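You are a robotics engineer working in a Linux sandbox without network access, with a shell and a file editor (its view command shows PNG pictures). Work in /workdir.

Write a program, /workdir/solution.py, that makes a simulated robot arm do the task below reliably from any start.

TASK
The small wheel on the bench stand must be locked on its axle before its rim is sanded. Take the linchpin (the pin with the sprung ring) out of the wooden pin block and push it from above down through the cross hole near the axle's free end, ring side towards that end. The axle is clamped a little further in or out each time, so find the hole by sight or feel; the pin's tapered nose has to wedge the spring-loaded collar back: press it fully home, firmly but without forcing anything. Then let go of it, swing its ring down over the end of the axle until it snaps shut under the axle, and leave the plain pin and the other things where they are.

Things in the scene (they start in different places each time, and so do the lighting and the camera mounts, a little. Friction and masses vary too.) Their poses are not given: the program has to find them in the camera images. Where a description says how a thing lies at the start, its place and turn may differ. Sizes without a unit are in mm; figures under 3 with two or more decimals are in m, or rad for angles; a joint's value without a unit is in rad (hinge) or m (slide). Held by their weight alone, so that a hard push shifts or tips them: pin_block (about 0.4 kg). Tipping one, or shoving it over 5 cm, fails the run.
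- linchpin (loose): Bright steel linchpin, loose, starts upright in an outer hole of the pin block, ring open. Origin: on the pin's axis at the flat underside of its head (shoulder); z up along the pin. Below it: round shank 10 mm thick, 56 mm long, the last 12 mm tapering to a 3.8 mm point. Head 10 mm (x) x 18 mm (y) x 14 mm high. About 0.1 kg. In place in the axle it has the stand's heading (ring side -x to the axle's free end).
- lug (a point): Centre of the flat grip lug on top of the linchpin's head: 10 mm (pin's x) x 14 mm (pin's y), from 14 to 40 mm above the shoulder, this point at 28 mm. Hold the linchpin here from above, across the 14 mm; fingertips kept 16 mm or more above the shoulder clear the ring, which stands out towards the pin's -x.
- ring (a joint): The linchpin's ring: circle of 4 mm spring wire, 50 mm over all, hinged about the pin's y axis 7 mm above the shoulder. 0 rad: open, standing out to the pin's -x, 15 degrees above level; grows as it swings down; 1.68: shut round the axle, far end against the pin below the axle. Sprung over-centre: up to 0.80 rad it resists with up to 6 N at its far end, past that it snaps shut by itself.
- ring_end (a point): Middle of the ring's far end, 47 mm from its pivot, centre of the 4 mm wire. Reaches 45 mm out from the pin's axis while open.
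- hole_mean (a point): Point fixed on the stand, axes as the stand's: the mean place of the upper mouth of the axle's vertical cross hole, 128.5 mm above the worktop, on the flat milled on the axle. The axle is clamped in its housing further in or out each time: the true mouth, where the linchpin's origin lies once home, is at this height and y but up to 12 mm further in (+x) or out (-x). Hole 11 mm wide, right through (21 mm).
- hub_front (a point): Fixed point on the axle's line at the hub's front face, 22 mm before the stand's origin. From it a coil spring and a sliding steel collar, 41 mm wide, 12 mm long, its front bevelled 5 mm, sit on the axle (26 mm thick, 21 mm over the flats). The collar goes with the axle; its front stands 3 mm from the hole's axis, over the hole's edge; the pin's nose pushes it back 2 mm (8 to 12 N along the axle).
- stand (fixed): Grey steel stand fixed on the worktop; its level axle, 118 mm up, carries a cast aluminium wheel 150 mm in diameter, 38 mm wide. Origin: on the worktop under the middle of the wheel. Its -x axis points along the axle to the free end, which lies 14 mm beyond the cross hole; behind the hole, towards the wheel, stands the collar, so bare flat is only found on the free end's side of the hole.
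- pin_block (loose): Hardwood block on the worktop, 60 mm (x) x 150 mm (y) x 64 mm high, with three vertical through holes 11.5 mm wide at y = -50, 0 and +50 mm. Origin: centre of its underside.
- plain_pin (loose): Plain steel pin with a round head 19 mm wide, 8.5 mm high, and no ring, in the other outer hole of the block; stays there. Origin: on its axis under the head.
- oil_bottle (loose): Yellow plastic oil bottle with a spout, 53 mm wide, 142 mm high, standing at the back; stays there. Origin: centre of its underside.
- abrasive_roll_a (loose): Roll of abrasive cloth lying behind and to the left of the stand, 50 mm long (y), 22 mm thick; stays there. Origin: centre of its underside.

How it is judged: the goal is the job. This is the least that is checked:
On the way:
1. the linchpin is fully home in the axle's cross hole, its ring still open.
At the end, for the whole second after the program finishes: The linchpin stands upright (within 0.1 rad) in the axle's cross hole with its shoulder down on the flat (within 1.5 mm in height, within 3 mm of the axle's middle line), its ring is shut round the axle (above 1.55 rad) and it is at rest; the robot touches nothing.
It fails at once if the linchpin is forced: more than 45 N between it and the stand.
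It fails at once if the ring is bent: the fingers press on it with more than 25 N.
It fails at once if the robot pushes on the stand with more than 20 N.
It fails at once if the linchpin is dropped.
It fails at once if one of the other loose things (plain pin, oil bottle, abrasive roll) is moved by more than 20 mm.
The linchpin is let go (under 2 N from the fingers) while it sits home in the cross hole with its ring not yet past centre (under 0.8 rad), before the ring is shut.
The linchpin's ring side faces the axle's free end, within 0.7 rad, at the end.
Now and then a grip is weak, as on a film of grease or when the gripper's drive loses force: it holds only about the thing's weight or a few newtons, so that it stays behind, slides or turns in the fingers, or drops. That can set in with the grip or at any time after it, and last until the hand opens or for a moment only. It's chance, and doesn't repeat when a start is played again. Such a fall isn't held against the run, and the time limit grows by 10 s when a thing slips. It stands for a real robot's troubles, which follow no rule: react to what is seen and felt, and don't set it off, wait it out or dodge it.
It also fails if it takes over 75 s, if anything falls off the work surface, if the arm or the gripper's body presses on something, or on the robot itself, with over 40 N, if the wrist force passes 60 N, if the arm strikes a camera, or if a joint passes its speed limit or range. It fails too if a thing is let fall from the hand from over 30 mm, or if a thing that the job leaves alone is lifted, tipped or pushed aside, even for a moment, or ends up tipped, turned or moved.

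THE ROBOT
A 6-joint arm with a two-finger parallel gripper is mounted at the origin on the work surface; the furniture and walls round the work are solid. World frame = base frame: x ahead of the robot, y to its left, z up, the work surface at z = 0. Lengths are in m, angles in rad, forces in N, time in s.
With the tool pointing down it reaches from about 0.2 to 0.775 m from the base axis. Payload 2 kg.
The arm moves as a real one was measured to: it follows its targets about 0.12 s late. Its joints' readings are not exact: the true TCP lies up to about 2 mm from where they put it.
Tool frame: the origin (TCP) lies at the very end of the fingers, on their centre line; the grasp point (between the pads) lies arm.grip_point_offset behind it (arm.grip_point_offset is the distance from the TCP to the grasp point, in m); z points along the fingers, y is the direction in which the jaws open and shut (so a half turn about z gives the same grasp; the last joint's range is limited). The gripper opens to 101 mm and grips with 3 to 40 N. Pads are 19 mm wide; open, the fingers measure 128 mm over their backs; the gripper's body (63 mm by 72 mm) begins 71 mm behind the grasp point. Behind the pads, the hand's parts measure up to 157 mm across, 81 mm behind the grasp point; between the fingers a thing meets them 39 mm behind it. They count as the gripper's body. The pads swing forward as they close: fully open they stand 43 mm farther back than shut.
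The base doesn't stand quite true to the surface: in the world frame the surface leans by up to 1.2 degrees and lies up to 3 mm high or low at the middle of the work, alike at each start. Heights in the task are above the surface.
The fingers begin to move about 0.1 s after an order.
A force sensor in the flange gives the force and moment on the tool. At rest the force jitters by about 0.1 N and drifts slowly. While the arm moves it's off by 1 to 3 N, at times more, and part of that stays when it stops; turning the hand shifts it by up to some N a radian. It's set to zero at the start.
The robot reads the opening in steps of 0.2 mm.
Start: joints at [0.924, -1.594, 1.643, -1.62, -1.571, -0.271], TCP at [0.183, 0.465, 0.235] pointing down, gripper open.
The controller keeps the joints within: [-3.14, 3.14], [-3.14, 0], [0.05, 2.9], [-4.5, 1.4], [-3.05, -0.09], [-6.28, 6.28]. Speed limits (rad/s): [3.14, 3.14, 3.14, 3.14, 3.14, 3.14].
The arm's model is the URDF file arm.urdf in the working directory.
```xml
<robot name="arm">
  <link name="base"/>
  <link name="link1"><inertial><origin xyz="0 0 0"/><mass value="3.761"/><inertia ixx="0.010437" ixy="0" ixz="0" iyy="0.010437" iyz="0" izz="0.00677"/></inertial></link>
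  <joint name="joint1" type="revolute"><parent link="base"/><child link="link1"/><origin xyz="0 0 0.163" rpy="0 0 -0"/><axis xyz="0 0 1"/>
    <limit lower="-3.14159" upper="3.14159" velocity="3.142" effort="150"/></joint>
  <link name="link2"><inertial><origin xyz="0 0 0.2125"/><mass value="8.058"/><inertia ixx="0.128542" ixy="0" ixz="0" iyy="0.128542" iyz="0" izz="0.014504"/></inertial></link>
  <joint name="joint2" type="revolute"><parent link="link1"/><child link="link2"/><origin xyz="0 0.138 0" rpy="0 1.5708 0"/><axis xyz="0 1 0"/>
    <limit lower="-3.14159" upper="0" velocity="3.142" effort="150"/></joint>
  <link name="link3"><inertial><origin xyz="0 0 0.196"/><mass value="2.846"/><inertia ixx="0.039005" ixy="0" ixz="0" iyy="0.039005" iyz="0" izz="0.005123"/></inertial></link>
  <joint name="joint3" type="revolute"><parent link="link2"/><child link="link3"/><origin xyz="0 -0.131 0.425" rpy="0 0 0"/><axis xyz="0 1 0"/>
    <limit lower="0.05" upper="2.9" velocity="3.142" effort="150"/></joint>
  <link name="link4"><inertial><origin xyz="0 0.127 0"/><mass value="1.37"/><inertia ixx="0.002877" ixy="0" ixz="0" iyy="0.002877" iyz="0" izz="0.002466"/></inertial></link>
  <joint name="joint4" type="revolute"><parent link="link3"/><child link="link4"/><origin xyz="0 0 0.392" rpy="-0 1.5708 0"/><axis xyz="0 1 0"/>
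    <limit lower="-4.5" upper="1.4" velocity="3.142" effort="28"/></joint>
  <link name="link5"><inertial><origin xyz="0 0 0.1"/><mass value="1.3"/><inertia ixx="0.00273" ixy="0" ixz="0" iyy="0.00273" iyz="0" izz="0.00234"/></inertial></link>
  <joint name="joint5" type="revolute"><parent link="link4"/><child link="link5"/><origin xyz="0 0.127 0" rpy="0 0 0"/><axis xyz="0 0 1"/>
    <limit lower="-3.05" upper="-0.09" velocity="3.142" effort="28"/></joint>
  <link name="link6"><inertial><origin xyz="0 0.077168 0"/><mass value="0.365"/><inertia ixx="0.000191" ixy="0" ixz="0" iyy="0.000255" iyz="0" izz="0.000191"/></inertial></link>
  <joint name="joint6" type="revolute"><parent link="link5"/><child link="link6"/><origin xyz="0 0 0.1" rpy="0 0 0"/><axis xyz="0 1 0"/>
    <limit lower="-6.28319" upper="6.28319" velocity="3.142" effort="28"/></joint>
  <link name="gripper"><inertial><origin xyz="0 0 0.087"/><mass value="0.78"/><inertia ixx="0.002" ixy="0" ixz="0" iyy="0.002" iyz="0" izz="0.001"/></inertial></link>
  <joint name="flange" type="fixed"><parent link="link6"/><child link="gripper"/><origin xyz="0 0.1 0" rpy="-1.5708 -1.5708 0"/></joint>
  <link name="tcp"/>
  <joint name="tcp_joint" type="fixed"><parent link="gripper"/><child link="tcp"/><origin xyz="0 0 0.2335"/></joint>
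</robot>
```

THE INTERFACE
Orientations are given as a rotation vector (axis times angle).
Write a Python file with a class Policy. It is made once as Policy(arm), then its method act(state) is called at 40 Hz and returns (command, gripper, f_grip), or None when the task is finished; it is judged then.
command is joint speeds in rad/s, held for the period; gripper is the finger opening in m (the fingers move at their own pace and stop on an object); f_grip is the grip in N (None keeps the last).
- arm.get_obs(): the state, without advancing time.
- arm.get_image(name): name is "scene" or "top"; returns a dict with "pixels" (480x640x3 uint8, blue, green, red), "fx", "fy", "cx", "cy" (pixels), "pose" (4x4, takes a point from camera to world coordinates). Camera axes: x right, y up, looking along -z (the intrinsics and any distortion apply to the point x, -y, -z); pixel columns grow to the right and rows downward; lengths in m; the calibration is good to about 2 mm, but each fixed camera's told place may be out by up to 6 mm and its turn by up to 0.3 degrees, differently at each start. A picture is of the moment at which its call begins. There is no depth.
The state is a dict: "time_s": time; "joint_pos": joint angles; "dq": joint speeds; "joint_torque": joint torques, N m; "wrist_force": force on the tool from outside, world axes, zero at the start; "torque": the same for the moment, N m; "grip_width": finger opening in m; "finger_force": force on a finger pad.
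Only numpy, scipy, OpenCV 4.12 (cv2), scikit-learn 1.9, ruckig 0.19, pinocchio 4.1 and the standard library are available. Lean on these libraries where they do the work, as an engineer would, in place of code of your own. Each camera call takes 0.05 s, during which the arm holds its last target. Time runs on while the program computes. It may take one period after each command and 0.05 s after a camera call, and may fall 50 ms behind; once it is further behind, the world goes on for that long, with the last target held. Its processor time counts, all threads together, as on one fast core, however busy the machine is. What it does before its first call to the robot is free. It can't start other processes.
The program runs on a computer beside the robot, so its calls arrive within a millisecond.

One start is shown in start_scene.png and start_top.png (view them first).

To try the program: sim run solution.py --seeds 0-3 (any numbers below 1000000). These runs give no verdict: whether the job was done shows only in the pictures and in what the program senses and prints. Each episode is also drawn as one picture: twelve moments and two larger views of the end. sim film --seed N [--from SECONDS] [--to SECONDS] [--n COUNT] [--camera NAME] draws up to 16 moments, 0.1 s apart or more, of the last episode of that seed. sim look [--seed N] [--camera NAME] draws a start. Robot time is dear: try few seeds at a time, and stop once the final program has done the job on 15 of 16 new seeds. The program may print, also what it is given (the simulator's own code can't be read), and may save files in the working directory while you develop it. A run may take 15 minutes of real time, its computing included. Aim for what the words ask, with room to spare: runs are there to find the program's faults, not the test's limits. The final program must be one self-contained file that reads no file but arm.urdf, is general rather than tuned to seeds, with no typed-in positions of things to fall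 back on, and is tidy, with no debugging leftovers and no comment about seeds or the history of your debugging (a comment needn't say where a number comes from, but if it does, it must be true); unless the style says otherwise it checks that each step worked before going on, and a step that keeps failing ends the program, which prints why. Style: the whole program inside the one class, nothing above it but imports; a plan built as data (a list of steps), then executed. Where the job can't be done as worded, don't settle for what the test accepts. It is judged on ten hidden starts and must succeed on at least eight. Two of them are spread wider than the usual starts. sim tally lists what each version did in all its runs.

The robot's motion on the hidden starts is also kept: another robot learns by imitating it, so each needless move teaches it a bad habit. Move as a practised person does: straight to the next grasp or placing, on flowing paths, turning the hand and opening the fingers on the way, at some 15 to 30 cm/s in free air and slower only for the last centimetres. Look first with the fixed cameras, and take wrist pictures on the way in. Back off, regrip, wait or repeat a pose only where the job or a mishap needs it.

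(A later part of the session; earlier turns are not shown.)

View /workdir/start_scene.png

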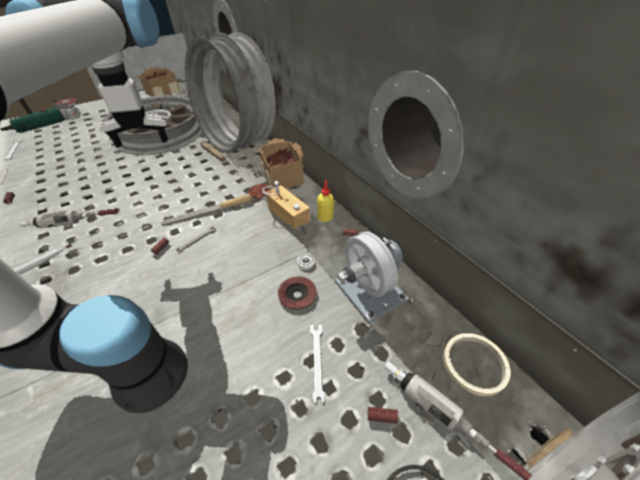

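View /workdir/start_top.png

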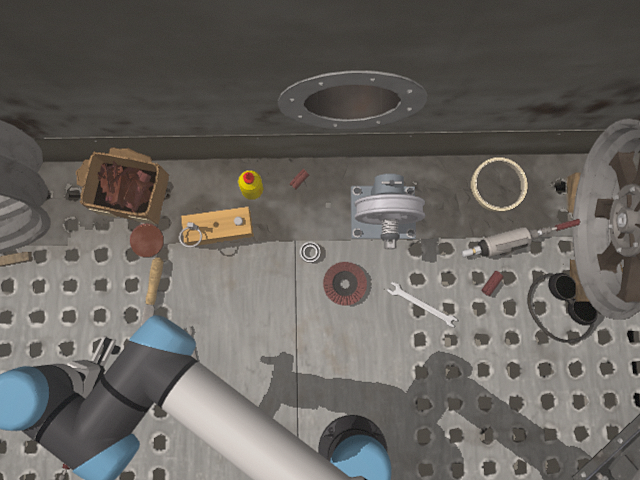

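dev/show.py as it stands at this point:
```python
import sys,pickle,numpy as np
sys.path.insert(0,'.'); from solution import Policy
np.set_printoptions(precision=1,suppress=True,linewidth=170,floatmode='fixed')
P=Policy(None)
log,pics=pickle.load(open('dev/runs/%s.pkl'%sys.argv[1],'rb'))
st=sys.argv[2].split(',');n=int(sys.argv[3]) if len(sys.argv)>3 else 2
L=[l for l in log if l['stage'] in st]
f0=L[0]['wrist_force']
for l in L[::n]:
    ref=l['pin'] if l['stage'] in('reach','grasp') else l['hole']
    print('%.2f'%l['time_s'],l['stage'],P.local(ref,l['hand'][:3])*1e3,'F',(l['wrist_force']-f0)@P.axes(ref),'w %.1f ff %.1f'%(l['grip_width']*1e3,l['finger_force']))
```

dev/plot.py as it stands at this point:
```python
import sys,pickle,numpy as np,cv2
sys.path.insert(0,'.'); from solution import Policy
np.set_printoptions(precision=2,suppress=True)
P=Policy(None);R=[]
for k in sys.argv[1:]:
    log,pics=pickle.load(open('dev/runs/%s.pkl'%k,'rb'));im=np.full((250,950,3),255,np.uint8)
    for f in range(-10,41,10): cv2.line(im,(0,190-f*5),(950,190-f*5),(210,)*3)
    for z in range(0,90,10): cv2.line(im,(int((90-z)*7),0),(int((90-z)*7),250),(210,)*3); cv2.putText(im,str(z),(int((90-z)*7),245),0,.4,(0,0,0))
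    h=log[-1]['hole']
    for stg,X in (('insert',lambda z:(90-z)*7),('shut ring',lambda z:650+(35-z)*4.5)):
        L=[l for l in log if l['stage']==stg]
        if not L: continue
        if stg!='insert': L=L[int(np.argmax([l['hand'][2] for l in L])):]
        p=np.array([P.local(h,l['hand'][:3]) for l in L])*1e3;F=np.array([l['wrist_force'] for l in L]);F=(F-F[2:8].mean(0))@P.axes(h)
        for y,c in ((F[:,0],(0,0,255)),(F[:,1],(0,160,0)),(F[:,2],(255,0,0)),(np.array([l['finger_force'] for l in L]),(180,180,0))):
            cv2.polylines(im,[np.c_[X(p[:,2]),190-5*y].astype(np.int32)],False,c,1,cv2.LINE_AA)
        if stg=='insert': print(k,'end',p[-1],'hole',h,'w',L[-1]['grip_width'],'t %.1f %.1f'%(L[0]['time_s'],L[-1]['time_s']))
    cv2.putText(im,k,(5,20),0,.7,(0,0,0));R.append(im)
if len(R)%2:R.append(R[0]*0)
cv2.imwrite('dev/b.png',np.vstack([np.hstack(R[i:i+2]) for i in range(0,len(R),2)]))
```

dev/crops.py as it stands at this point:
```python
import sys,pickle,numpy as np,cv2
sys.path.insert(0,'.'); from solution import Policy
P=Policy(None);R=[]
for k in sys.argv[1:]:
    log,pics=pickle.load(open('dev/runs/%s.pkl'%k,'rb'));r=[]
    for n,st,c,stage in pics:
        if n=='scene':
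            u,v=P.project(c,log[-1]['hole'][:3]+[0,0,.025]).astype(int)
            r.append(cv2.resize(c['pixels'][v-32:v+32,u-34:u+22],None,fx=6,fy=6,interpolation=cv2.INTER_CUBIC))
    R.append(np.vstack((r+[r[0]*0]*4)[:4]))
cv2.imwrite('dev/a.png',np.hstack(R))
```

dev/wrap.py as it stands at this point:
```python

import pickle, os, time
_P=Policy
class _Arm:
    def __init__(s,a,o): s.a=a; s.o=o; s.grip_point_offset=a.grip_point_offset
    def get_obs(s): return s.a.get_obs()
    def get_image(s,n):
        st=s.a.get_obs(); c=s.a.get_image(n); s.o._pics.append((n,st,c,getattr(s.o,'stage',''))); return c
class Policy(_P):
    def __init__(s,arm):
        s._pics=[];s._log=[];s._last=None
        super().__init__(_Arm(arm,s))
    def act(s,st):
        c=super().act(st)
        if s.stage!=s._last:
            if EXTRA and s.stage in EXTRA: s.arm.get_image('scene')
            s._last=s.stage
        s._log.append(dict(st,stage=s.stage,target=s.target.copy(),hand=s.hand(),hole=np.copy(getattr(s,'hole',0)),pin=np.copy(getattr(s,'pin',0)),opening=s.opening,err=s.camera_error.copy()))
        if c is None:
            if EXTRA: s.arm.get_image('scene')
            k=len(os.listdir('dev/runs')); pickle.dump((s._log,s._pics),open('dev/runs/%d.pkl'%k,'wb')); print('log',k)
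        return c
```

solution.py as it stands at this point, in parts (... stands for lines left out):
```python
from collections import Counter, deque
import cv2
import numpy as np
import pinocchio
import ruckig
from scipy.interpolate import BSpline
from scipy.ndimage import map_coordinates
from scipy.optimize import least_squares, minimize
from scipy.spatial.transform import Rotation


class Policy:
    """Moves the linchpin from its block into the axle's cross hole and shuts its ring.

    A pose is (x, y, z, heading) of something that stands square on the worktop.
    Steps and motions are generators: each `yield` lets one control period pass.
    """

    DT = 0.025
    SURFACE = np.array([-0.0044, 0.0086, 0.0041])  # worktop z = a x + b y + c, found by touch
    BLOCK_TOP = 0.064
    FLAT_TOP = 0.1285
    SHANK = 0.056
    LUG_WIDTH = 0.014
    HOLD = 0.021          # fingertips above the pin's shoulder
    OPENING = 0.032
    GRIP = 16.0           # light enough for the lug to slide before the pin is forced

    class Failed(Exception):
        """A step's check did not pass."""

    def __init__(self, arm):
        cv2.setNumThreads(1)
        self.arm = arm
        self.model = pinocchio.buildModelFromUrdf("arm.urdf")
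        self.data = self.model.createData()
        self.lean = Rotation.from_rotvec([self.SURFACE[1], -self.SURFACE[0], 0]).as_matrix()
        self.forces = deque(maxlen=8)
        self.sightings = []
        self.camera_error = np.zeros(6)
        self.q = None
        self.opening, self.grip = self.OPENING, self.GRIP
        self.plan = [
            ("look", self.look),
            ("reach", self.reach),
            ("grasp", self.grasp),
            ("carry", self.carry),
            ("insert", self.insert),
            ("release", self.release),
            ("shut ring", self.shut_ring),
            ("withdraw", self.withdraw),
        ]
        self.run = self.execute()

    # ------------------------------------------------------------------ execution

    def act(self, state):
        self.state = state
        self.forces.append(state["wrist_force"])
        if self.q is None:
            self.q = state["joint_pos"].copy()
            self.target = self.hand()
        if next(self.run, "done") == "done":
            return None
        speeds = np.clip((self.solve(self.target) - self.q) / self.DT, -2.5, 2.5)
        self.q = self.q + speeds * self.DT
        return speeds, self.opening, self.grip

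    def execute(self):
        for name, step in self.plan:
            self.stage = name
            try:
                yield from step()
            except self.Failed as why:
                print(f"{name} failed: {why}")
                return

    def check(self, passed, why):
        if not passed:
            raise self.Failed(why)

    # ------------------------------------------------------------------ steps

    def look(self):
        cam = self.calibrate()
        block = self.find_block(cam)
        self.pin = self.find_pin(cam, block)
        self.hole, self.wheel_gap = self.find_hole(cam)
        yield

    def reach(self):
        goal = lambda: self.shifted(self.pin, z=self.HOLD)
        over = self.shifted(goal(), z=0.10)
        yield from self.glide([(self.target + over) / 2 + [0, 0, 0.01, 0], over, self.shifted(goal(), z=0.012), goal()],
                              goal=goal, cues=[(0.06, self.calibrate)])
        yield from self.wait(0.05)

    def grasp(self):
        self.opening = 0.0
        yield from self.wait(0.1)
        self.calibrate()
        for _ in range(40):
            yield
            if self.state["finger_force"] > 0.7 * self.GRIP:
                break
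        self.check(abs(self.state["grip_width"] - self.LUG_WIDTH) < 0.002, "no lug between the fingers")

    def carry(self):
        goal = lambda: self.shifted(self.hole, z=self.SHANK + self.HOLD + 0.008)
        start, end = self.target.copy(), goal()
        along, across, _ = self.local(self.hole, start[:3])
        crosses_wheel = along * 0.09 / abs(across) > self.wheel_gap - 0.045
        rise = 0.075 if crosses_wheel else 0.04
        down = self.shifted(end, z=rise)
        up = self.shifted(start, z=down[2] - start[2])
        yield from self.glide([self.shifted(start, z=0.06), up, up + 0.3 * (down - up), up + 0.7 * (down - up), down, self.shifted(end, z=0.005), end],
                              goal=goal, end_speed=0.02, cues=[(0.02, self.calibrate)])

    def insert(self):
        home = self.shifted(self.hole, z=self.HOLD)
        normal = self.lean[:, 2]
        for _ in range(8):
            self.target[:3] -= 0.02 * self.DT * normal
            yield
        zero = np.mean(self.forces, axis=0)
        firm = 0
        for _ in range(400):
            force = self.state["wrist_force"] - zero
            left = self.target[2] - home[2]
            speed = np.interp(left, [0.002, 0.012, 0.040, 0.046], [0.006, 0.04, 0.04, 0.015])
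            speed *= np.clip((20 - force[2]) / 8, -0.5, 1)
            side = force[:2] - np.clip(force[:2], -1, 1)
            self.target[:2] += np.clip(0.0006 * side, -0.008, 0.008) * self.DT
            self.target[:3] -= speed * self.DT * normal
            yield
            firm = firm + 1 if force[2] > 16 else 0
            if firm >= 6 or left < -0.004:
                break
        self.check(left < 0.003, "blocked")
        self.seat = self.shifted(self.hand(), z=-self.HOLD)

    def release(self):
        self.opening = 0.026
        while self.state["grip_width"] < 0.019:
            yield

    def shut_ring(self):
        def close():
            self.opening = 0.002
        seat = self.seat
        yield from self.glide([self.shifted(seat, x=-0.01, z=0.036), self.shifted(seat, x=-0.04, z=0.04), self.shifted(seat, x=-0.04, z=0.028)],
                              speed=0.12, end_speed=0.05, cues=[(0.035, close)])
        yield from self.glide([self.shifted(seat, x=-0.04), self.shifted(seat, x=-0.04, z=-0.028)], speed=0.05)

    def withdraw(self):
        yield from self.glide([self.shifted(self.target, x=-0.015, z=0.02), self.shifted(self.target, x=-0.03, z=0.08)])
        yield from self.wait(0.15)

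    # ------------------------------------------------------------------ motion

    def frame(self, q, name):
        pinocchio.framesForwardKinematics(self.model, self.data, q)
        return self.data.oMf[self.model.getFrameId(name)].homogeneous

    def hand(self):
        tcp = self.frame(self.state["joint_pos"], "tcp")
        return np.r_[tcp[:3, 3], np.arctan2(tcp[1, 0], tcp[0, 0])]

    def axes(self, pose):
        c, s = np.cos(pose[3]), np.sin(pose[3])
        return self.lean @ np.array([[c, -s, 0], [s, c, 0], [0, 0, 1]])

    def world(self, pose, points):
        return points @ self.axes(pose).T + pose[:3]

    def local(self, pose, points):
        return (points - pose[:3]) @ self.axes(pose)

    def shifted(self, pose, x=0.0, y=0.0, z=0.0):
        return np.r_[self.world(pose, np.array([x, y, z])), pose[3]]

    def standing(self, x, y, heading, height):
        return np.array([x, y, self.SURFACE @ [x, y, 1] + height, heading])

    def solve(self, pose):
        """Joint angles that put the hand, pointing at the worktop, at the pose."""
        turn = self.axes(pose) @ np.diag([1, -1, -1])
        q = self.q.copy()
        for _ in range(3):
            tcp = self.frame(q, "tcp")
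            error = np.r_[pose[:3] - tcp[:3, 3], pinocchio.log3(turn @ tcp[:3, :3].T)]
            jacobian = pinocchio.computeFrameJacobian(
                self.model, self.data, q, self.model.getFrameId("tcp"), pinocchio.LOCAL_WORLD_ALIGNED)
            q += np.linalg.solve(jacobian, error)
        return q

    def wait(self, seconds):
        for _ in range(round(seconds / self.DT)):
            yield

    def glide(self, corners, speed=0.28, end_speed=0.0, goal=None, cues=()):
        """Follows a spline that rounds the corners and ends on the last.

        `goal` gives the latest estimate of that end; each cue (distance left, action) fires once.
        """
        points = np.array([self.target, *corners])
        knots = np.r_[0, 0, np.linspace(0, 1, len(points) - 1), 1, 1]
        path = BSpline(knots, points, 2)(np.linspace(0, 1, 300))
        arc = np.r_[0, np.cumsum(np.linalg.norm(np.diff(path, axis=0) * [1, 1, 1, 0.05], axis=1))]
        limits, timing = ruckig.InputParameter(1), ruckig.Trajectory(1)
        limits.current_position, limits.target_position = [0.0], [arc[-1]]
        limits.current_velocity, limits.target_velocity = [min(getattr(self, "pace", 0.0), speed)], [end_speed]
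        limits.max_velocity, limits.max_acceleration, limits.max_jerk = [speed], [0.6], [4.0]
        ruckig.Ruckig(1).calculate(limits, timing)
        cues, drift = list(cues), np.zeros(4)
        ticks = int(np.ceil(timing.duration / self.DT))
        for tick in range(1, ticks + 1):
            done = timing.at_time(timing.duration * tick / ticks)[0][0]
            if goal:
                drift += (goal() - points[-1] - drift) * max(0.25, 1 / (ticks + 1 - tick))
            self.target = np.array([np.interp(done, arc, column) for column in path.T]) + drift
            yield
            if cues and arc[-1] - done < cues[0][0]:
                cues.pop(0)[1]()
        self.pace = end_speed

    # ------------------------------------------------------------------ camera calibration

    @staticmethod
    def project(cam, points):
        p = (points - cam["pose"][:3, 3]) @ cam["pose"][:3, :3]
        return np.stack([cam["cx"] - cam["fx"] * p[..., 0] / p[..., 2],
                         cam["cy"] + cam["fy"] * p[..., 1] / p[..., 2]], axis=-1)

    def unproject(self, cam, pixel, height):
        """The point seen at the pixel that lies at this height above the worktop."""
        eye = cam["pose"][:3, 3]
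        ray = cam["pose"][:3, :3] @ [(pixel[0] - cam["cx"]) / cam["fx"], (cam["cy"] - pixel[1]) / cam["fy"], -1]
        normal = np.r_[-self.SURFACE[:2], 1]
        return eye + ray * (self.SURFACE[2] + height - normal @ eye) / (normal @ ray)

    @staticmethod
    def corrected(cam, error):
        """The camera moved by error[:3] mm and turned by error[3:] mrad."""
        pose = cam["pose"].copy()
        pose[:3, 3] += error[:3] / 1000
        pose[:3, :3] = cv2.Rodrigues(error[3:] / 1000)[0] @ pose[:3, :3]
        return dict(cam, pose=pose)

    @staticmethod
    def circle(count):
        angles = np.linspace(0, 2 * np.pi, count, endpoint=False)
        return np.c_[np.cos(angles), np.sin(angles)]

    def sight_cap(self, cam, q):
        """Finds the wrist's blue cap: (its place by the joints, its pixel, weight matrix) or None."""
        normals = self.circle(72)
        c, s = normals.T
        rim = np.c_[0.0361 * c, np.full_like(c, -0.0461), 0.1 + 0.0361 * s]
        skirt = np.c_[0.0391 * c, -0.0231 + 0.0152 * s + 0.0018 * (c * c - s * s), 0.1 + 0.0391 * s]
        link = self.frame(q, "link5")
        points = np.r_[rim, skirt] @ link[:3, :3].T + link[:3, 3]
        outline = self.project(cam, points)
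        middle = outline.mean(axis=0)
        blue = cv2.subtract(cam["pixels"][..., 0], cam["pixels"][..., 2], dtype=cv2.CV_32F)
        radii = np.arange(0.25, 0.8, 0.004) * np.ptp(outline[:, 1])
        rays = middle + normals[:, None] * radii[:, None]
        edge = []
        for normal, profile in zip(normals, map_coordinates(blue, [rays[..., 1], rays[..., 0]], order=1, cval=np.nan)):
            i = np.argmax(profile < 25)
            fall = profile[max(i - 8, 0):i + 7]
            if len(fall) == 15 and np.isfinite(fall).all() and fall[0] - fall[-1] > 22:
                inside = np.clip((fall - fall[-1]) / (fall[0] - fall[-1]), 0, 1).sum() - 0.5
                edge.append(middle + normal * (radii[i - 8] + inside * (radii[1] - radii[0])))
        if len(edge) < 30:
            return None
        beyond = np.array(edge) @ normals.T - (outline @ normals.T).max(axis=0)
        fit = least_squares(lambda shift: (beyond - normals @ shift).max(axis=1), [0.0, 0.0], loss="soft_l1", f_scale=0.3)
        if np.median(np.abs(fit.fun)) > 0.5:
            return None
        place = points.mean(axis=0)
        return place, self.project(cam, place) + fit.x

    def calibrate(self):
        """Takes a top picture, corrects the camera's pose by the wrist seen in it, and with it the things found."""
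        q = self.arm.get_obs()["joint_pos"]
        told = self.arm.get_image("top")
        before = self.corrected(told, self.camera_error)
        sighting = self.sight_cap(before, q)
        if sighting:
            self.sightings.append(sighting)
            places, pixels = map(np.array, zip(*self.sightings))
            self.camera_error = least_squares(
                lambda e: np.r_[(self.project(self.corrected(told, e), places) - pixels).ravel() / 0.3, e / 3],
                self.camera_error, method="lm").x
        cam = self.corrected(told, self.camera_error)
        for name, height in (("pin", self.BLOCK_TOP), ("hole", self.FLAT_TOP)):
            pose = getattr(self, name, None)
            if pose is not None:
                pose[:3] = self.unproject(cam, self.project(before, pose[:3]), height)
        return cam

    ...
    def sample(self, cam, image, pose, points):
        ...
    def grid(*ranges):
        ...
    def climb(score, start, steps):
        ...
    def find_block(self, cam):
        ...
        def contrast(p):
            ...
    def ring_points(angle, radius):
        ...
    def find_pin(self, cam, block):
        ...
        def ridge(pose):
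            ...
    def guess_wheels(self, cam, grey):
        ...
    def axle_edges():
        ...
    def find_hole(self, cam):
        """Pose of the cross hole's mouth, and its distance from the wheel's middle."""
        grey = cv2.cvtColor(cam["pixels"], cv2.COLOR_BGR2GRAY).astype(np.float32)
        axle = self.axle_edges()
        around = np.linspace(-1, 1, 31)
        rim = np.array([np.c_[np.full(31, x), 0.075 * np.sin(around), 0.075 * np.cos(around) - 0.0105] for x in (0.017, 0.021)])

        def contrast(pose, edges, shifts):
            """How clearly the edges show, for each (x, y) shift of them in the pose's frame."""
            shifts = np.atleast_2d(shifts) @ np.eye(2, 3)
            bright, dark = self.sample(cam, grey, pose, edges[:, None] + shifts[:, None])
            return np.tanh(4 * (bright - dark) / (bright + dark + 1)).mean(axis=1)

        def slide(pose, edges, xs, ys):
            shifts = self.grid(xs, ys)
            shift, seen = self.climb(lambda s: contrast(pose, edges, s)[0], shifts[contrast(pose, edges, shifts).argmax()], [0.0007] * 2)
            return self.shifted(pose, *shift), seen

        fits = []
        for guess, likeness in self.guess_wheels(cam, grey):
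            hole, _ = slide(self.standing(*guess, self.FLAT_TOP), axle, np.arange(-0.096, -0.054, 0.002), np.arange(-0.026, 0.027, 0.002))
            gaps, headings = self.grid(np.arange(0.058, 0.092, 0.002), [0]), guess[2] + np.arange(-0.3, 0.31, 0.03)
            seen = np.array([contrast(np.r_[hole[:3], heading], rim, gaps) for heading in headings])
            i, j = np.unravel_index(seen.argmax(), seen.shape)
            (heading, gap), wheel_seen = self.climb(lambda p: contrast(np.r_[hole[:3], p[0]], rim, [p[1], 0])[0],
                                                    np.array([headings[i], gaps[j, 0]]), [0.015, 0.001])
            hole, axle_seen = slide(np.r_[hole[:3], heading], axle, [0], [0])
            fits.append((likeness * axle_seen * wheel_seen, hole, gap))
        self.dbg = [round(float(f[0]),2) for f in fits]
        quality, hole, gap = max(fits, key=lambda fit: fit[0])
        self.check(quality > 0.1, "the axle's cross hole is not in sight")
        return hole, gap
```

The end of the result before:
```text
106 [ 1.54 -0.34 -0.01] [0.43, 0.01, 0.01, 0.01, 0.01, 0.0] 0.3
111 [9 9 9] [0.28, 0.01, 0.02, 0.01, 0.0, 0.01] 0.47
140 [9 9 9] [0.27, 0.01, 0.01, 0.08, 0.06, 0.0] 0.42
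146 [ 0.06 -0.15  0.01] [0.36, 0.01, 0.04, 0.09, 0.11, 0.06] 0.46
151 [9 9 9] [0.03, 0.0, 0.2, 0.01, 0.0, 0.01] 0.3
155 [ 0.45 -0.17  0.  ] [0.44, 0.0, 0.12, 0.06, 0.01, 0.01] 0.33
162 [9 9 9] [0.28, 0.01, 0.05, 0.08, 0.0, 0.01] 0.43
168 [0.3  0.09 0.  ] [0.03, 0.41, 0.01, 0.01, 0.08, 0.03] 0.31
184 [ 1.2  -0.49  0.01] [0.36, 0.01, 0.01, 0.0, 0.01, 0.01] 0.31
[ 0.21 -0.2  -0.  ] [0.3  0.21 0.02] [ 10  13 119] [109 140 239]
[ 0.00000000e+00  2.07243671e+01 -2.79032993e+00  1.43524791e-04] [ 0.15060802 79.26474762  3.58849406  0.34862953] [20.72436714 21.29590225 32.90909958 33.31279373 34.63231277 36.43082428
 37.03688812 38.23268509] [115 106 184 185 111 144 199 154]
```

```bash
cd /workdir; python - <<'E'
s=open('solution.py').read()
s=s.replace("        self.dbg = [round(float(f[0]),2) for f in fits]\n","")
a=s.index("class Policy:");b=s.index("    # ------------------------------------------------------------------ motion")
s=s[:a]+'''class Policy:
    """Moves the linchpin from its block into the axle's cross hole and shuts its ring.

    A pose is (x, y, z, heading) of something that stands square on the worktop.
    Steps and motions are generators: they set `target`, and each `yield` lets one control period pass.
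    The top camera finds the things; its pose is corrected by where it sees the arm's wrist.
    """

    DT = 0.025
    SURFACE = np.array([-0.0044, 0.0086, 0.0041])  # worktop z = a x + b y + c, measured by touch
    BLOCK_TOP = 0.064
    FLAT_TOP = 0.1285
    SHANK = 0.056
    LUG_WIDTH = 0.014
    HOLD = 0.021     # fingertips above the pin's shoulder
    OPENING = 0.032
    GRIP = 16.0      # light, so that the lug slides in the fingers before the pin is forced
    # Where to aim next (along, across the axle) when the nose misses; a pin turns in the fingers along the axle.
    SEARCH = [(-0.005, 0), (0.005, 0), (0, 0.004), (0, -0.004), (-0.010, 0), (0.010, 0), (-0.015, 0), (0.015, 0)]

    class Failed(Exception):
        """A step's check did not pass; the message names the mishap."""

    def __init__(self, arm):
        cv2.setNumThreads(1)
        self.arm = arm
        self.model = pinocchio.buildModelFromUrdf("arm.urdf")
        self.data = self.model.createData()
        self.lean = Rotation.from_rotvec([self.SURFACE[1], -self.SURFACE[0], 0]).as_matrix()
        self.state = self.q = self.start = self.target = None
        self.velocity = np.zeros(4)
        self.opening = self.OPENING
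        self.forces, self.force_zero = deque(maxlen=8), np.zeros(3)
        self.sightings, self.camera_error = [], np.zeros(6)
        self.pin = self.hole = self.wheel_gap = self.seat = None
        self.sag = 0.0  # how much lower in the fingers the pin may be than HOLD says
        self.mishaps = Counter()

        self.plan = [self.look, self.reach, self.grasp, self.carry, self.enter_hole, self.press_home,
                     self.release, self.shut_ring, self.withdraw]
        # mishap: (steps that put it right, step of the plan to go on from, times allowed)
        self.remedies = {
            "the pin block is not in sight": ([], self.look, 2),
            "the linchpin is not in the block": ([], self.look, 2),
            "the axle's cross hole is not in sight": ([], self.look, 2),
            "the fingers missed the lug": ([self.release, self.stand_clear], self.look, 2),
            "the grip is weak": ([self.release], self.grasp, 3),
            "the pin stayed in the block": ([self.release], self.reach, 3),
            "the pin fell from the fingers": ([self.release, self.stand_clear], self.look, 2),
            "the nose missed the hole": ([self.aim_aside], self.enter_hole, len(self.SEARCH)),
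            "the pin slid up in the fingers": ([self.release, self.hold_higher, self.grasp_in_axle], self.press_home, 4),
            "the pin is not fully home": ([self.return_to_lug, self.grasp_in_axle], self.press_home, 2),
            "the ring did not snap shut": ([self.rise_off_ring], self.shut_ring, 2),
        }
        self.run = self.execute()

    # ------------------------------------------------------------------ execution

    def act(self, state):
        self.state = state
        self.forces.append(state["wrist_force"])
        if self.q is None:
            self.q, self.start, self.target = state["joint_pos"].copy(), self.hand(), self.hand()
        before = self.target.copy()
        if next(self.run, "done") == "done":
            return None
        self.velocity = (self.target - before) / self.DT
        speeds = np.clip((self.solve(self.target) - self.q) / self.DT, -2.5, 2.5)
        self.q = self.q + speeds * self.DT
        return speeds, self.opening, self.GRIP

    def execute(self):
        steps = deque(self.plan)
        while steps:
            self.step = steps.popleft()
            try:
                yield from self.step()
            except self.Failed as failure:
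                mishap = str(failure)
                self.mishaps[mishap] += 1
                remedy, resume, allowed = self.remedies.get(mishap, ([], None, 0))
                yield from self.brake()
                if self.mishaps[mishap] > allowed:
                    print(f"Giving up in {self.step.__name__}: {mishap}.")
                    return
                print(f"In {self.step.__name__}: {mishap}; going on from {resume.__name__}.")
                steps = deque(remedy + self.plan[self.plan.index(resume):])
        print("The linchpin is home and its ring is shut.")

    def check(self, passed, mishap):
        if not passed:
            raise self.Failed(mishap)

    # ------------------------------------------------------------------ steps

    def look(self):
        cam = self.calibrate()
        self.pin = self.find_pin(cam, self.find_block(cam))
        self.hole, self.wheel_gap = self.find_hole(cam)
        yield

    def reach(self):
        def goal():
            return self.shifted(self.pin, z=self.HOLD)

        self.opening = self.OPENING
        corners = [self.shifted(goal(), z=0.012), goal()]
        if np.linalg.norm((goal() - self.target)[:2]) > 0.02:
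            over = self.shifted(goal(), z=0.10)
            corners = [self.shifted((self.target + over) / 2, z=0.01), over] + corners
        yield from self.glide(corners, goal=goal, cue=(0.05, self.calibrate))

    def grasp(self):
        self.opening = 0.0
        yield from self.wait(0.1)
        self.calibrate()
        yield from self.close_on_lug()
        self.check(self.holding(), "the fingers missed the lug")
        self.check(self.state["finger_force"] > 0.6 * self.GRIP, "the grip is weak")

    def carry(self):
        """Straight up out of the block, over the bottle's height (and the wheel, if in the way), down to the hole."""
        start, end = self.target.copy(), self.shifted(self.hole, z=self.HOLD + self.SHANK + 0.018)
        along, across, _ = self.local(self.hole, start[:3])
        crosses_wheel = along * 0.09 > (self.wheel_gap - 0.045) * abs(across)
        down = self.shifted(end, z=0.065 if crosses_wheel else 0.03)
        up = self.shifted(start, z=down[2] - start[2])
        corners = [self.shifted(start, z=0.06), up, up + 0.3 * (down - up), up + 0.7 * (down - up), down, end]
        for _ in self.glide(corners, end_speed=0.05):
            yield
            lifted = self.hand()[2] - start[2]
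            self.check(self.holding(), "the pin stayed in the block" if lifted < 0.065 else "the pin fell from the fingers")

    def enter_hole(self):
        """Feeds the nose in until it has wedged the collar back; how early it wedges tells if the pin has sagged."""
        self.force_zero = np.median(self.forces, axis=0)
        wedged, stalled = None, 0
        while self.height(self.hand()) > 0.03:
            speed = np.interp(self.height(self.target), [0.040, 0.045, 0.058, 0.072], [0.045, 0.02, 0.02, 0.05])
            push = yield from self.feed(speed, limit=22)
            if wedged is None and push > 6:
                wedged = self.height(self.hand())
            stalled = stalled + 1 if push > 18.5 else 0
            self.check(stalled < 6, "the nose missed the hole")
        self.check(wedged is not None, "the nose missed the hole")
        self.sag = max(0.0, wedged - 0.047)

    def press_home(self):
        """Presses until the pin stands firm; harder above the seat, where the head may catch on the collar's edge."""
        firm = 0
        while firm < 4:
            height = self.height(self.hand())
            self.check(height > -0.0025 and self.state["finger_force"] > 0.5 * self.GRIP, "the pin slid up in the fingers")
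            speed = np.interp(self.height(self.target) - self.sag, [0.001, 0.006, 0.014], [0.007, 0.015, 0.05])
            limit = 26 if height < 0.002 else 32
            push = yield from self.feed(speed, limit)
            firm = firm + 1 if push > limit - 4 else 0
        self.check(height < 0.022, "the pin is jammed in the hole")
        self.seat = np.r_[self.hand()[:2], self.hole[2:]]

    def release(self):
        self.target = self.hand()
        self.opening = 0.028
        for _ in range(40):
            yield
            if self.state["grip_width"] > self.LUG_WIDTH + 0.005:
                return
        raise self.Failed("the fingers do not open")

    def shut_ring(self):
        """Hops over to the ring's far end, shutting the fingers on the way, and strokes it down past centre."""
        def shut_fingers():
            self.opening = 0.002

        if self.local(self.seat, self.target[:3])[0] > -0.02:
            top = max(0.04, self.height(self.target) + self.HOLD + 0.005)
            hop = [self.shifted(self.seat, x=x, z=z) for x, z in ((-0.01, top - 0.004), (-0.04, top), (-0.04, 0.03))]
            yield from self.glide(hop, speed=0.15, end_speed=0.06, cue=(0.033, shut_fingers))
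        self.force_zero = np.median(self.forces, axis=0)
        touches = []
        for _ in self.glide([self.shifted(self.seat, x=-0.04, z=z) for z in (0, -0.026)], speed=0.06):
            yield
            self.check(np.linalg.norm(self.state["wrist_force"] - self.force_zero) < 15, "the ring did not snap shut")
            if self.state["finger_force"] > 0.8:
                touches.append(self.local(self.seat, self.hand()[:3])[2])
                self.check(touches[0] < 0.0235, "the pin is not fully home")
        # A ring that has gone over centre resists down to about 15 mm below the flat, then leaves the fingers.
        self.check(touches and touches[-1] < -0.006 and self.state["finger_force"] < 0.3, "the ring did not snap shut")

    def withdraw(self):
        yield from self.glide([self.shifted(self.target, x=-0.012, z=0.02), self.shifted(self.target, x=-0.025, z=0.07)])
        yield from self.wait(0.1)

    # ------------------------------------------------------------------ remedies

    def stand_clear(self):
        """Back to the start, out of the camera's way."""
        up = self.shifted(self.target, z=max(0.01, 0.25 - self.target[2]))
        yield from self.glide([up, (up + self.start) / 2, self.start])
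        yield from self.wait(0.15)

    def aim_aside(self):
        x, y = self.SEARCH[self.mishaps["the nose missed the hole"] - 1]
        clear = max(self.height(self.hand()), self.SHANK) + 0.018
        up = self.shifted(self.target, z=clear - self.height(self.target))
        aim = self.shifted(self.hole, x, y, self.HOLD + clear)
        yield from self.glide([up, up, aim], speed=0.1)
        yield from self.wait(0.1)

    def hold_higher(self):
        yield from self.glide([self.shifted(self.target, z=z) for z in (0.004, 0.008)])

    def return_to_lug(self):
        self.opening = self.OPENING
        lift = max(0.0, self.local(self.seat, self.hand()[:3])[2] - 0.02)
        corners = ((-0.04, 0.035), (-0.04, 0.05), (0, 0.05), (0, self.HOLD))
        yield from self.glide([self.shifted(self.seat, x=x, z=z + lift) for x, z in corners], speed=0.1)

    def grasp_in_axle(self):
        self.sag = 0.008
        self.force_zero = self.state["wrist_force"]
        yield from self.close_on_lug()
        self.check(self.holding(), "the lug is not found over the axle")

    def rise_off_ring(self):
        yield from self.glide([self.shifted(self.seat, x=-0.04, z=z) for z in (0.02, 0.035)], speed=0.1)

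    # ------------------------------------------------------------------ touch

    def holding(self):
        return 0.009 < self.state["grip_width"] < 0.020

    def height(self, pose):
        """Height of the pin's shoulder over the flat with the hand at this pose, unless the pin has slid."""
        return self.local(self.hole, pose[:3])[2] - self.HOLD

    def close_on_lug(self):
        self.opening = 0.0
        for _ in range(24):
            yield
            if self.state["finger_force"] > 0.7 * self.GRIP:
                return

    def feed(self, speed, limit):
        """One period of pushing the pin down, easing off near the force limit and giving way sideways."""
        force = (self.state["wrist_force"] - self.force_zero) @ self.axes(self.target)
        side = np.clip(0.0008 * (force[:2] - np.clip(force[:2], -1.5, 1.5)), -0.01, 0.01)
        down = min(speed, 0.003 * (limit - force[2]), speed * (limit - force[2]) / 7)
        self.target = self.shifted(self.target, *(side * self.DT), -max(down, -0.03) * self.DT)
        yield
        self.check(self.holding(), "the pin fell from the fingers")
        return force[2]

'''+s[b:]
a=s.index("    def glide(");b=s.index("    # ------------------------------------------------------------------ camera cal")
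s=s[:a]+'''    def brake(self):
        while np.linalg.norm(self.velocity[:3]) > 0.065:
            self.target = self.target + self.velocity * self.DT * (1 - 0.04 / np.linalg.norm(self.velocity[:3]))
            yield
        yield

    def glide(self, corners, speed=0.28, end_speed=0.0, goal=None, cue=None):
        """Follows a spline that rounds the corners and ends on the last.

        `goal` gives the latest estimate of that end; `cue` is (distance left, action to take there).
        """
        points = np.array([self.target, *corners])
        knots = np.r_[0, 0, np.linspace(0, 1, len(points) - 1), 1, 1]
        path = BSpline(knots, points, 2)(np.linspace(0, 1, 300))
        arc = np.r_[0, np.cumsum(np.linalg.norm(np.diff(path, axis=0) * [1, 1, 1, 0.09], axis=1))]
        course = (points[1] - points[0])[:3]
        pace = self.velocity[:3] @ course / (np.linalg.norm(course) + 1e-9)
        limits, timing = ruckig.InputParameter(1), ruckig.Trajectory(1)
        limits.current_position, limits.target_position = [0.0], [arc[-1]]
        limits.current_velocity, limits.target_velocity = [np.clip(pace, 0, speed)], [end_speed]
        limits.max_velocity, limits.max_acceleration, limits.max_jerk = [speed], [0.6], [4.0]
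        ruckig.Ruckig(1).calculate(limits, timing)
        drift, ticks = np.zeros(4), int(np.ceil(timing.duration / self.DT))
        for tick in range(1, ticks + 1):
            done = timing.at_time(timing.duration * tick / ticks)[0][0]
            if goal:
                drift += (goal() - points[-1] - drift) * max(0.25, 1 / (ticks + 1 - tick))
            self.target = np.array([np.interp(done, arc, column) for column in path.T]) + drift
            yield
            if cue and arc[-1] - done < cue[0]:
                cue[1]()
                cue = None

'''+s[b:]
s=s.replace('''        for name, height in (("pin", self.BLOCK_TOP), ("hole", self.FLAT_TOP)):
            pose = getattr(self, name, None)
''','''        for pose, height in ((self.pin, self.BLOCK_TOP), (self.hole, self.FLAT_TOP)):
''')
s=s.replace("(its place by the joints, its pixel, weight matrix) or None","(its place by the joints, its pixel), or None")
open('solution.py','w').write(s)
w=open('dev/wrap.py').read()
w=w.replace("        if s.stage!=","        s.stage={'enter_hole':'insert','press_home':'insert','shut_ring':'shut ring'}.get(s.step.__name__,s.step.__name__)\n        if s.stage!=")
w=w.replace("k=len(os.listdir('dev/runs')); ","k='%d'%(time.time()*100%1e6); ").replace("%d.pkl","%s.pkl")
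w=w.replace("hole=np.copy(getattr(s,'hole',0)),pin=np.copy(getattr(s,'pin',0))","hole=np.copy(s.hole),pin=np.copy(s.pin)")
open('dev/wrap.py','w').write(w)
E
cat > dev/go.sh <<'E'
cd /workdir; (cat solution.py; echo "EXTRA=${2:-()}"; cat dev/wrap.py; [ -n "$3" ] && cat $3) > dev/try.py; sim run dev/try.py --seeds $1 | tee dev/last.txt | grep -v drawn
E
cat > dev/f_miss.py <<'E'
_Q=Policy
class Policy(_Q):
    def find_hole(s,cam):
        h,g=super().find_hole(cam); return s.shifted(h,x=-.0065),g
E
sh dev/go.sh 3 '("x",)' dev/f_miss.py; k=$(awk '/log/{print $2}' dev/last.txt); python dev/show.py $k insert,aim_aside 1 | head -90; python dev/plot.py $k
```

```text
seed 3: ran (12.97 s, 0.24 s of it while the program computed)
  peaks (forces smoothed over 0.04 s; joint_speed as a share of its limit): {'wrist_N': 25.47, 'joint_speed': 0.22}
  printed:
    The linchpin is home and its ring is shut.
    log 524609
1 run
5.39 insert [  0.1   1.8 101.5] F [0.0 0.0 0.0] w 13.2 ff 15.1
5.42 insert [ 0.0  1.2 99.8] F [-0.0  0.3 -0.1] w 13.2 ff 15.1
5.44 insert [-0.0  0.8 98.3] F [0.2 0.1 0.4] w 13.2 ff 15.1
5.47 insert [-0.0  0.5 96.9] F [-0.2  0.6 -0.5] w 13.2 ff 15.1
5.49 insert [-0.0  0.3 95.5] F [ 0.3  0.0 -0.7] w 13.2 ff 15.1
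5.52 insert [-0.0  0.2 94.2] F [-0.1  0.7 -0.6] w 13.2 ff 15.1
5.54 insert [-0.0  0.1 93.0] F [ 0.6  0.2 -1.1] w 13.2 ff 15.1
5.57 insert [-0.1  0.1 91.7] F [0.5 0.4 0.0] w 13.2 ff 15.1
5.59 insert [-0.1  0.1 90.6] F [ 0.2  0.4 -0.4] w 13.2 ff 15.1
5.62 insert [-0.1  0.1 89.5] F [ 0.3  0.4 -0.5] w 13.2 ff 15.1
5.64 insert [-0.1  0.1 88.4] F [ 0.2 -0.1 -0.2] w 13.2 ff 15.1
5.67 insert [-0.1  0.0 87.4] F [-0.2  0.3  0.4] w 13.2 ff 15.1
5.69 insert [-0.1  0.0 86.5] F [-0.2  0.5  0.1] w 13.2 ff 15.1
5.72 insert [-0.1  0.0 85.6] F [-0.1  1.0  0.7] w 13.2 ff 15.1
5.74 insert [-0.1  0.0 84.7] F [0.0 0.8 0.3] w 13.2 ff 15.1
5.77 insert [-0.1  0.0 83.9] F [-0.1  0.5  0.3] w 13.2 ff 15.1
5.79 insert [-0.1  0.0 83.1] F [ 0.0  0.3 -0.4] w 13.2 ff 15.1
5.82 insert [-0.1  0.0 82.4] F [ 0.6  0.2 -0.1] w 13.2 ff 15.1
5.84 insert [-0.0  0.0 81.7] F [-0.3 -0.2 -0.2] w 13.2 ff 15.1
5.87 insert [-0.0  0.0 81.1] F [ 0.1  0.7 -0.2] w 13.2 ff 15.1
5.89 insert [-0.0  0.0 80.5] F [-0.4  1.1 -0.4] w 13.2 ff 15.1
5.92 insert [-0.0  0.0 79.9] F [-0.7  0.6 -0.6] w 13.2 ff 15.1
5.94 insert [-0.0  0.1 79.3] F [ 0.2  0.8 -0.5] w 13.2 ff 15.1
5.97 insert [-0.0  0.1 78.8] F [ 0.2  0.9 -0.1] w 13.2 ff 15.1
5.99 insert [-0.0  0.1 78.3] F [-0.4  0.7 -0.2] w 13.2 ff 15.1
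6.02 insert [-0.0  0.1 77.7] F [-0.1  0.6 -0.6] w 13.2 ff 15.1
6.04 insert [-0.0  0.1 77.2] F [-0.4  0.2  0.2] w 13.2 ff 15.1
6.07 insert [-0.0  0.1 76.7] F [-0.3  0.4  0.3] w 13.2 ff 15.1
6.09 insert [-0.0  0.1 76.2] F [-0.0  0.5  0.1] w 13.2 ff 15.1
6.12 insert [-0.0  0.1 75.7] F [0.3 0.1 0.3] w 13.2 ff 15.1
6.14 insert [ 0.0  0.0 75.2] F [ 0.3 -0.0  0.2] w 13.2 ff 15.1
6.17 insert [ 0.0  0.0 74.8] F [0.3 0.3 0.6] w 13.2 ff 15.0
6.19 insert [ 0.0  0.0 74.3] F [0.8 0.3 0.8] w 13.2 ff 15.0
6.22 insert [ 0.0  0.0 73.8] F [-0.1  0.2  0.7] w 13.2 ff 15.0
6.24 insert [ 0.1  0.0 73.3] F [0.1 0.3 1.2] w 13.2 ff 15.0
6.27 insert [ 0.1  0.0 72.8] F [0.6 0.5 0.8] w 13.2 ff 15.0
6.29 insert [ 0.1  0.0 72.3] F [0.7 0.3 1.1] w 13.2 ff 15.0
6.32 insert [ 0.1  0.0 71.8] F [0.7 0.4 0.8] w 13.2 ff 14.9
6.34 insert [ 0.1 -0.0 71.3] F [0.8 0.1 0.8] w 13.2 ff 14.9
6.37 insert [ 0.1  0.0 70.9] F [0.9 0.6 0.7] w 13.2 ff 14.9
6.39 insert [ 0.1  0.0 70.4] F [1.1 0.5 0.7] w 13.2 ff 14.9
6.42 insert [ 0.1 -0.0 69.9] F [1.3 0.5 0.8] w 13.2 ff 14.9
6.44 insert [ 0.2  0.0 69.4] F [1.1 0.3 1.0] w 13.2 ff 14.9
6.47 insert [ 0.2  0.0 68.9] F [1.2 0.3 1.2] w 13.2 ff 14.9
6.49 insert [ 0.2  0.0 68.4] F [1.2 0.1 1.3] w 13.2 ff 14.9
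6.52 insert [ 0.2  0.0 67.9] F [0.6 0.1 1.4] w 13.2 ff 14.9
6.54 insert [ 0.2  0.0 67.4] F [1.0 0.5 1.6] w 13.2 ff 15.0
6.57 insert [ 0.2 -0.0 66.9] F [1.1 0.8 3.1] w 13.2 ff 15.1
6.59 insert [ 0.2 -0.0 66.4] F [1.4 0.7 4.5] w 13.2 ff 15.2
6.62 insert [ 0.3 -0.0 66.0] F [1.3 1.0 6.1] w 13.2 ff 15.4
6.64 insert [ 0.4 -0.1 65.5] F [0.8 1.3 7.9] w 13.2 ff 15.7
6.67 insert [ 0.4 -0.1 65.0] F [ 1.0  1.3 10.5] w 13.2 ff 16.0
6.69 insert [ 0.5 -0.1 64.4] F [0.1 1.7 6.8] w 13.2 ff 15.6
6.72 insert [ 0.4 -0.1 63.6] F [0.1 1.3 8.4] w 13.2 ff 15.8
6.74 insert [ 0.4 -0.1 62.8] F [0.5 1.2 9.6] w 13.2 ff 15.9
6.77 insert [ 0.5 -0.1 61.9] F [0.9 1.6 9.7] w 13.2 ff 15.9
6.79 insert [ 0.5 -0.1 61.0] F [0.4 1.2 9.0] w 13.2 ff 15.9
6.82 insert [ 0.5 -0.1 60.1] F [0.2 0.6 9.4] w 13.2 ff 15.9
6.84 insert [ 0.5 -0.1 59.2] F [-0.0  1.0  8.6] w 13.2 ff 15.9
6.87 insert [ 0.5 -0.1 58.2] F [0.4 0.9 8.6] w 13.2 ff 15.9
6.89 insert [ 0.5 -0.1 57.2] F [0.5 0.7 8.4] w 13.2 ff 15.9
6.92 insert [ 0.5 -0.0 56.3] F [1.1 0.8 9.0] w 13.2 ff 15.9
6.94 insert [ 0.5 -0.0 55.3] F [0.1 1.1 8.8] w 13.2 ff 15.9
6.97 insert [ 0.5 -0.0 54.3] F [0.7 1.5 8.8] w 13.2 ff 15.9
6.99 insert [ 0.5 -0.0 53.3] F [1.1 0.7 8.3] w 13.2 ff 15.9
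7.02 insert [ 0.5 -0.0 52.3] F [0.9 0.5 9.1] w 13.2 ff 15.9
7.04 insert [ 0.5 -0.0 51.3] F [0.5 0.1 8.5] w 13.2 ff 15.9
7.07 insert [ 0.5  0.0 50.3] F [0.6 0.5 9.1] w 13.2 ff 15.9
7.09 insert [ 0.5  0.0 49.3] F [1.3 0.8 8.8] w 13.2 ff 15.9
7.12 insert [ 0.5  0.0 48.3] F [0.9 1.3 8.7] w 13.2 ff 15.9
7.14 insert [ 0.5  0.0 47.3] F [1.4 1.4 9.9] w 13.2 ff 16.2
7.17 insert [ 0.6 -0.0 46.2] F [ 1.5  1.2 11.9] w 13.2 ff 16.3
7.19 insert [ 0.8 -0.0 45.2] F [ 2.1  1.5 13.6] w 13.2 ff 16.5
7.22 insert [ 0.9 -0.0 44.1] F [ 3.1  1.6 14.5] w 13.2 ff 16.7
7.24 insert [ 1.0 -0.1 43.0] F [ 3.9  1.9 15.9] w 13.2 ff 16.8
7.27 insert [ 1.1 -0.1 41.9] F [ 3.2  2.1 16.8] w 13.2 ff 16.9
7.29 insert [ 1.2 -0.1 40.8] F [ 2.7  1.8 17.5] w 13.2 ff 17.0
7.32 insert [ 1.3 -0.0 39.6] F [ 3.7  1.9 14.4] w 13.2 ff 16.5
7.34 insert [ 1.3  0.0 38.3] F [ 5.3  1.2 11.9] w 13.2 ff 16.3
7.37 insert [ 1.3  0.1 37.0] F [ 5.8  1.7 12.8] w 13.2 ff 16.4
7.39 insert [ 1.3  0.1 35.9] F [ 4.9  1.7 15.0] w 13.2 ff 16.7
7.42 insert [ 1.4  0.1 34.9] F [ 5.1  2.2 15.0] w 13.2 ff 16.7
7.44 insert [ 1.5  0.1 33.9] F [ 5.1  1.9 15.2] w 13.2 ff 16.7
7.47 insert [ 1.6  0.1 33.0] F [ 5.6  2.2 15.5] w 13.2 ff 16.7
7.49 insert [ 1.6  0.1 32.2] F [ 5.7  1.4 15.5] w 13.2 ff 16.7
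7.52 insert [ 1.7  0.1 31.5] F [ 6.1  1.7 14.7] w 13.2 ff 16.7
7.54 insert [ 1.8  0.1 30.8] F [ 6.1  1.4 15.4] w 13.2 ff 16.7
7.57 insert [ 1.9  0.1 30.1] F [ 5.9  1.3 14.8] w 13.2 ff 16.7
7.59 insert [ 1.9  0.2 29.6] F [ 5.5  1.0 15.0] w 13.2 ff 16.7
7.62 insert [ 2.0  0.2 29.1] F [ 5.5  1.2 14.8] w 13.2 ff 16.7
524609 end [ 3.9   0.31 19.68] hole [ 0.45 -0.1   0.13  0.05] w 0.0132 t 5.4 8.7
Exception ignored on flushing sys.stdout:
BrokenPipeError: [Errno 32] Broken pipe
```

```bash
cd /workdir; sed -i 's/side = np.clip(0.0008 \* (force\[:2\] - np.clip(force\[:2\], -1.5, 1.5)), -0.01, 0.01)/side = np.clip([0.0015, 0.0007] * (force[:2] - np.clip(force[:2], -1.5, 1.5)), -0.01, 0.01)/' solution.py
sed -i 's/x=-.0065/x=.0 if 0 else -.009/' dev/f_miss.py
cat > dev/f_low.py <<'E'
_Q=Policy
class Policy(_Q):
    def find_pin(s,cam,b):
        s.HOLD=.032; return super().find_pin(cam,b)
    def carry(s):
        s.HOLD=.021; yield from super().carry()
E
cat > dev/f_weak.py <<'E'
_Q=Policy
class Policy(_Q):
    def act(s,st):
        c=super().act(st)
        if c and s.step.__name__ in('enter_hole','press_home') and not s.mishaps: c=(c[0],c[1],3.)
        return c
E
K=""; for f in "1 miss" "4 low" "5 weak"; do set -- $f; sh dev/go.sh $1 '("x",)' dev/f_$2.py; K="$K $(awk '/log/{print $2}' dev/last.txt)"; done; python dev/plot.py $K; python dev/crops.py $K; cp dev/a.png dev/c.png; python -c "
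import cv2,numpy as np;a=cv2.imread('dev/a.png')[:384];b=cv2.imread('dev/b.png');cv2.imwrite('dev/b.png',np.vstack([b,cv2.copyMakeBorder(a,0,0,0,1900-a.shape[1],0)]))"
```

View /workdir/dev/b.png

```text
seed 1: ran (12.36 s, 0.23 s of it while the program computed)
  peaks (forces smoothed over 0.04 s; joint_speed as a share of its limit): {'wrist_N': 24.87, 'joint_speed': 0.46}
  printed:
    The linchpin is home and its ring is shut.
    log 529929
1 run
seed 4: ran (12.48 s, 0.18 s of it while the program computed)
  peaks (forces smoothed over 0.04 s; joint_speed as a share of its limit): {'wrist_N': 29.78, 'joint_speed': 0.27}
  printed:
    The linchpin is home and its ring is shut.
    log 533644
1 run
seed 5: ran (13.42 s, 0.15 s of it while the program computed)
  peaks (forces smoothed over 0.04 s; joint_speed as a share of its limit): {'wrist_N': 36.8, 'joint_speed': 0.38}
  printed:
    In press_home: the pin slid up in the fingers; going on from press_home.
    In shut_ring: the pin is not fully home; going on from press_home.
    In press_home: the pin slid up in the fingers; going on from press_home.
    Giving up in grasp_in_axle: the lug is not found over the axle.
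    log 538164
1 run
529929 end [ 6.74 -0.73 22.46] hole [ 0.48 -0.06  0.13  0.35] w 0.013000000000000001 t 5.0 8.1
533644 end [ 0.29 -0.35 31.21] hole [ 0.52 -0.09  0.13 -0.33] w 0.0128 t 5.2 8.3
538164 end [ 3.2  -1.68 33.66] hole [ 0.51 -0.04  0.13 -0.17] w 0.011000000000000001 t 5.2 10.8
```

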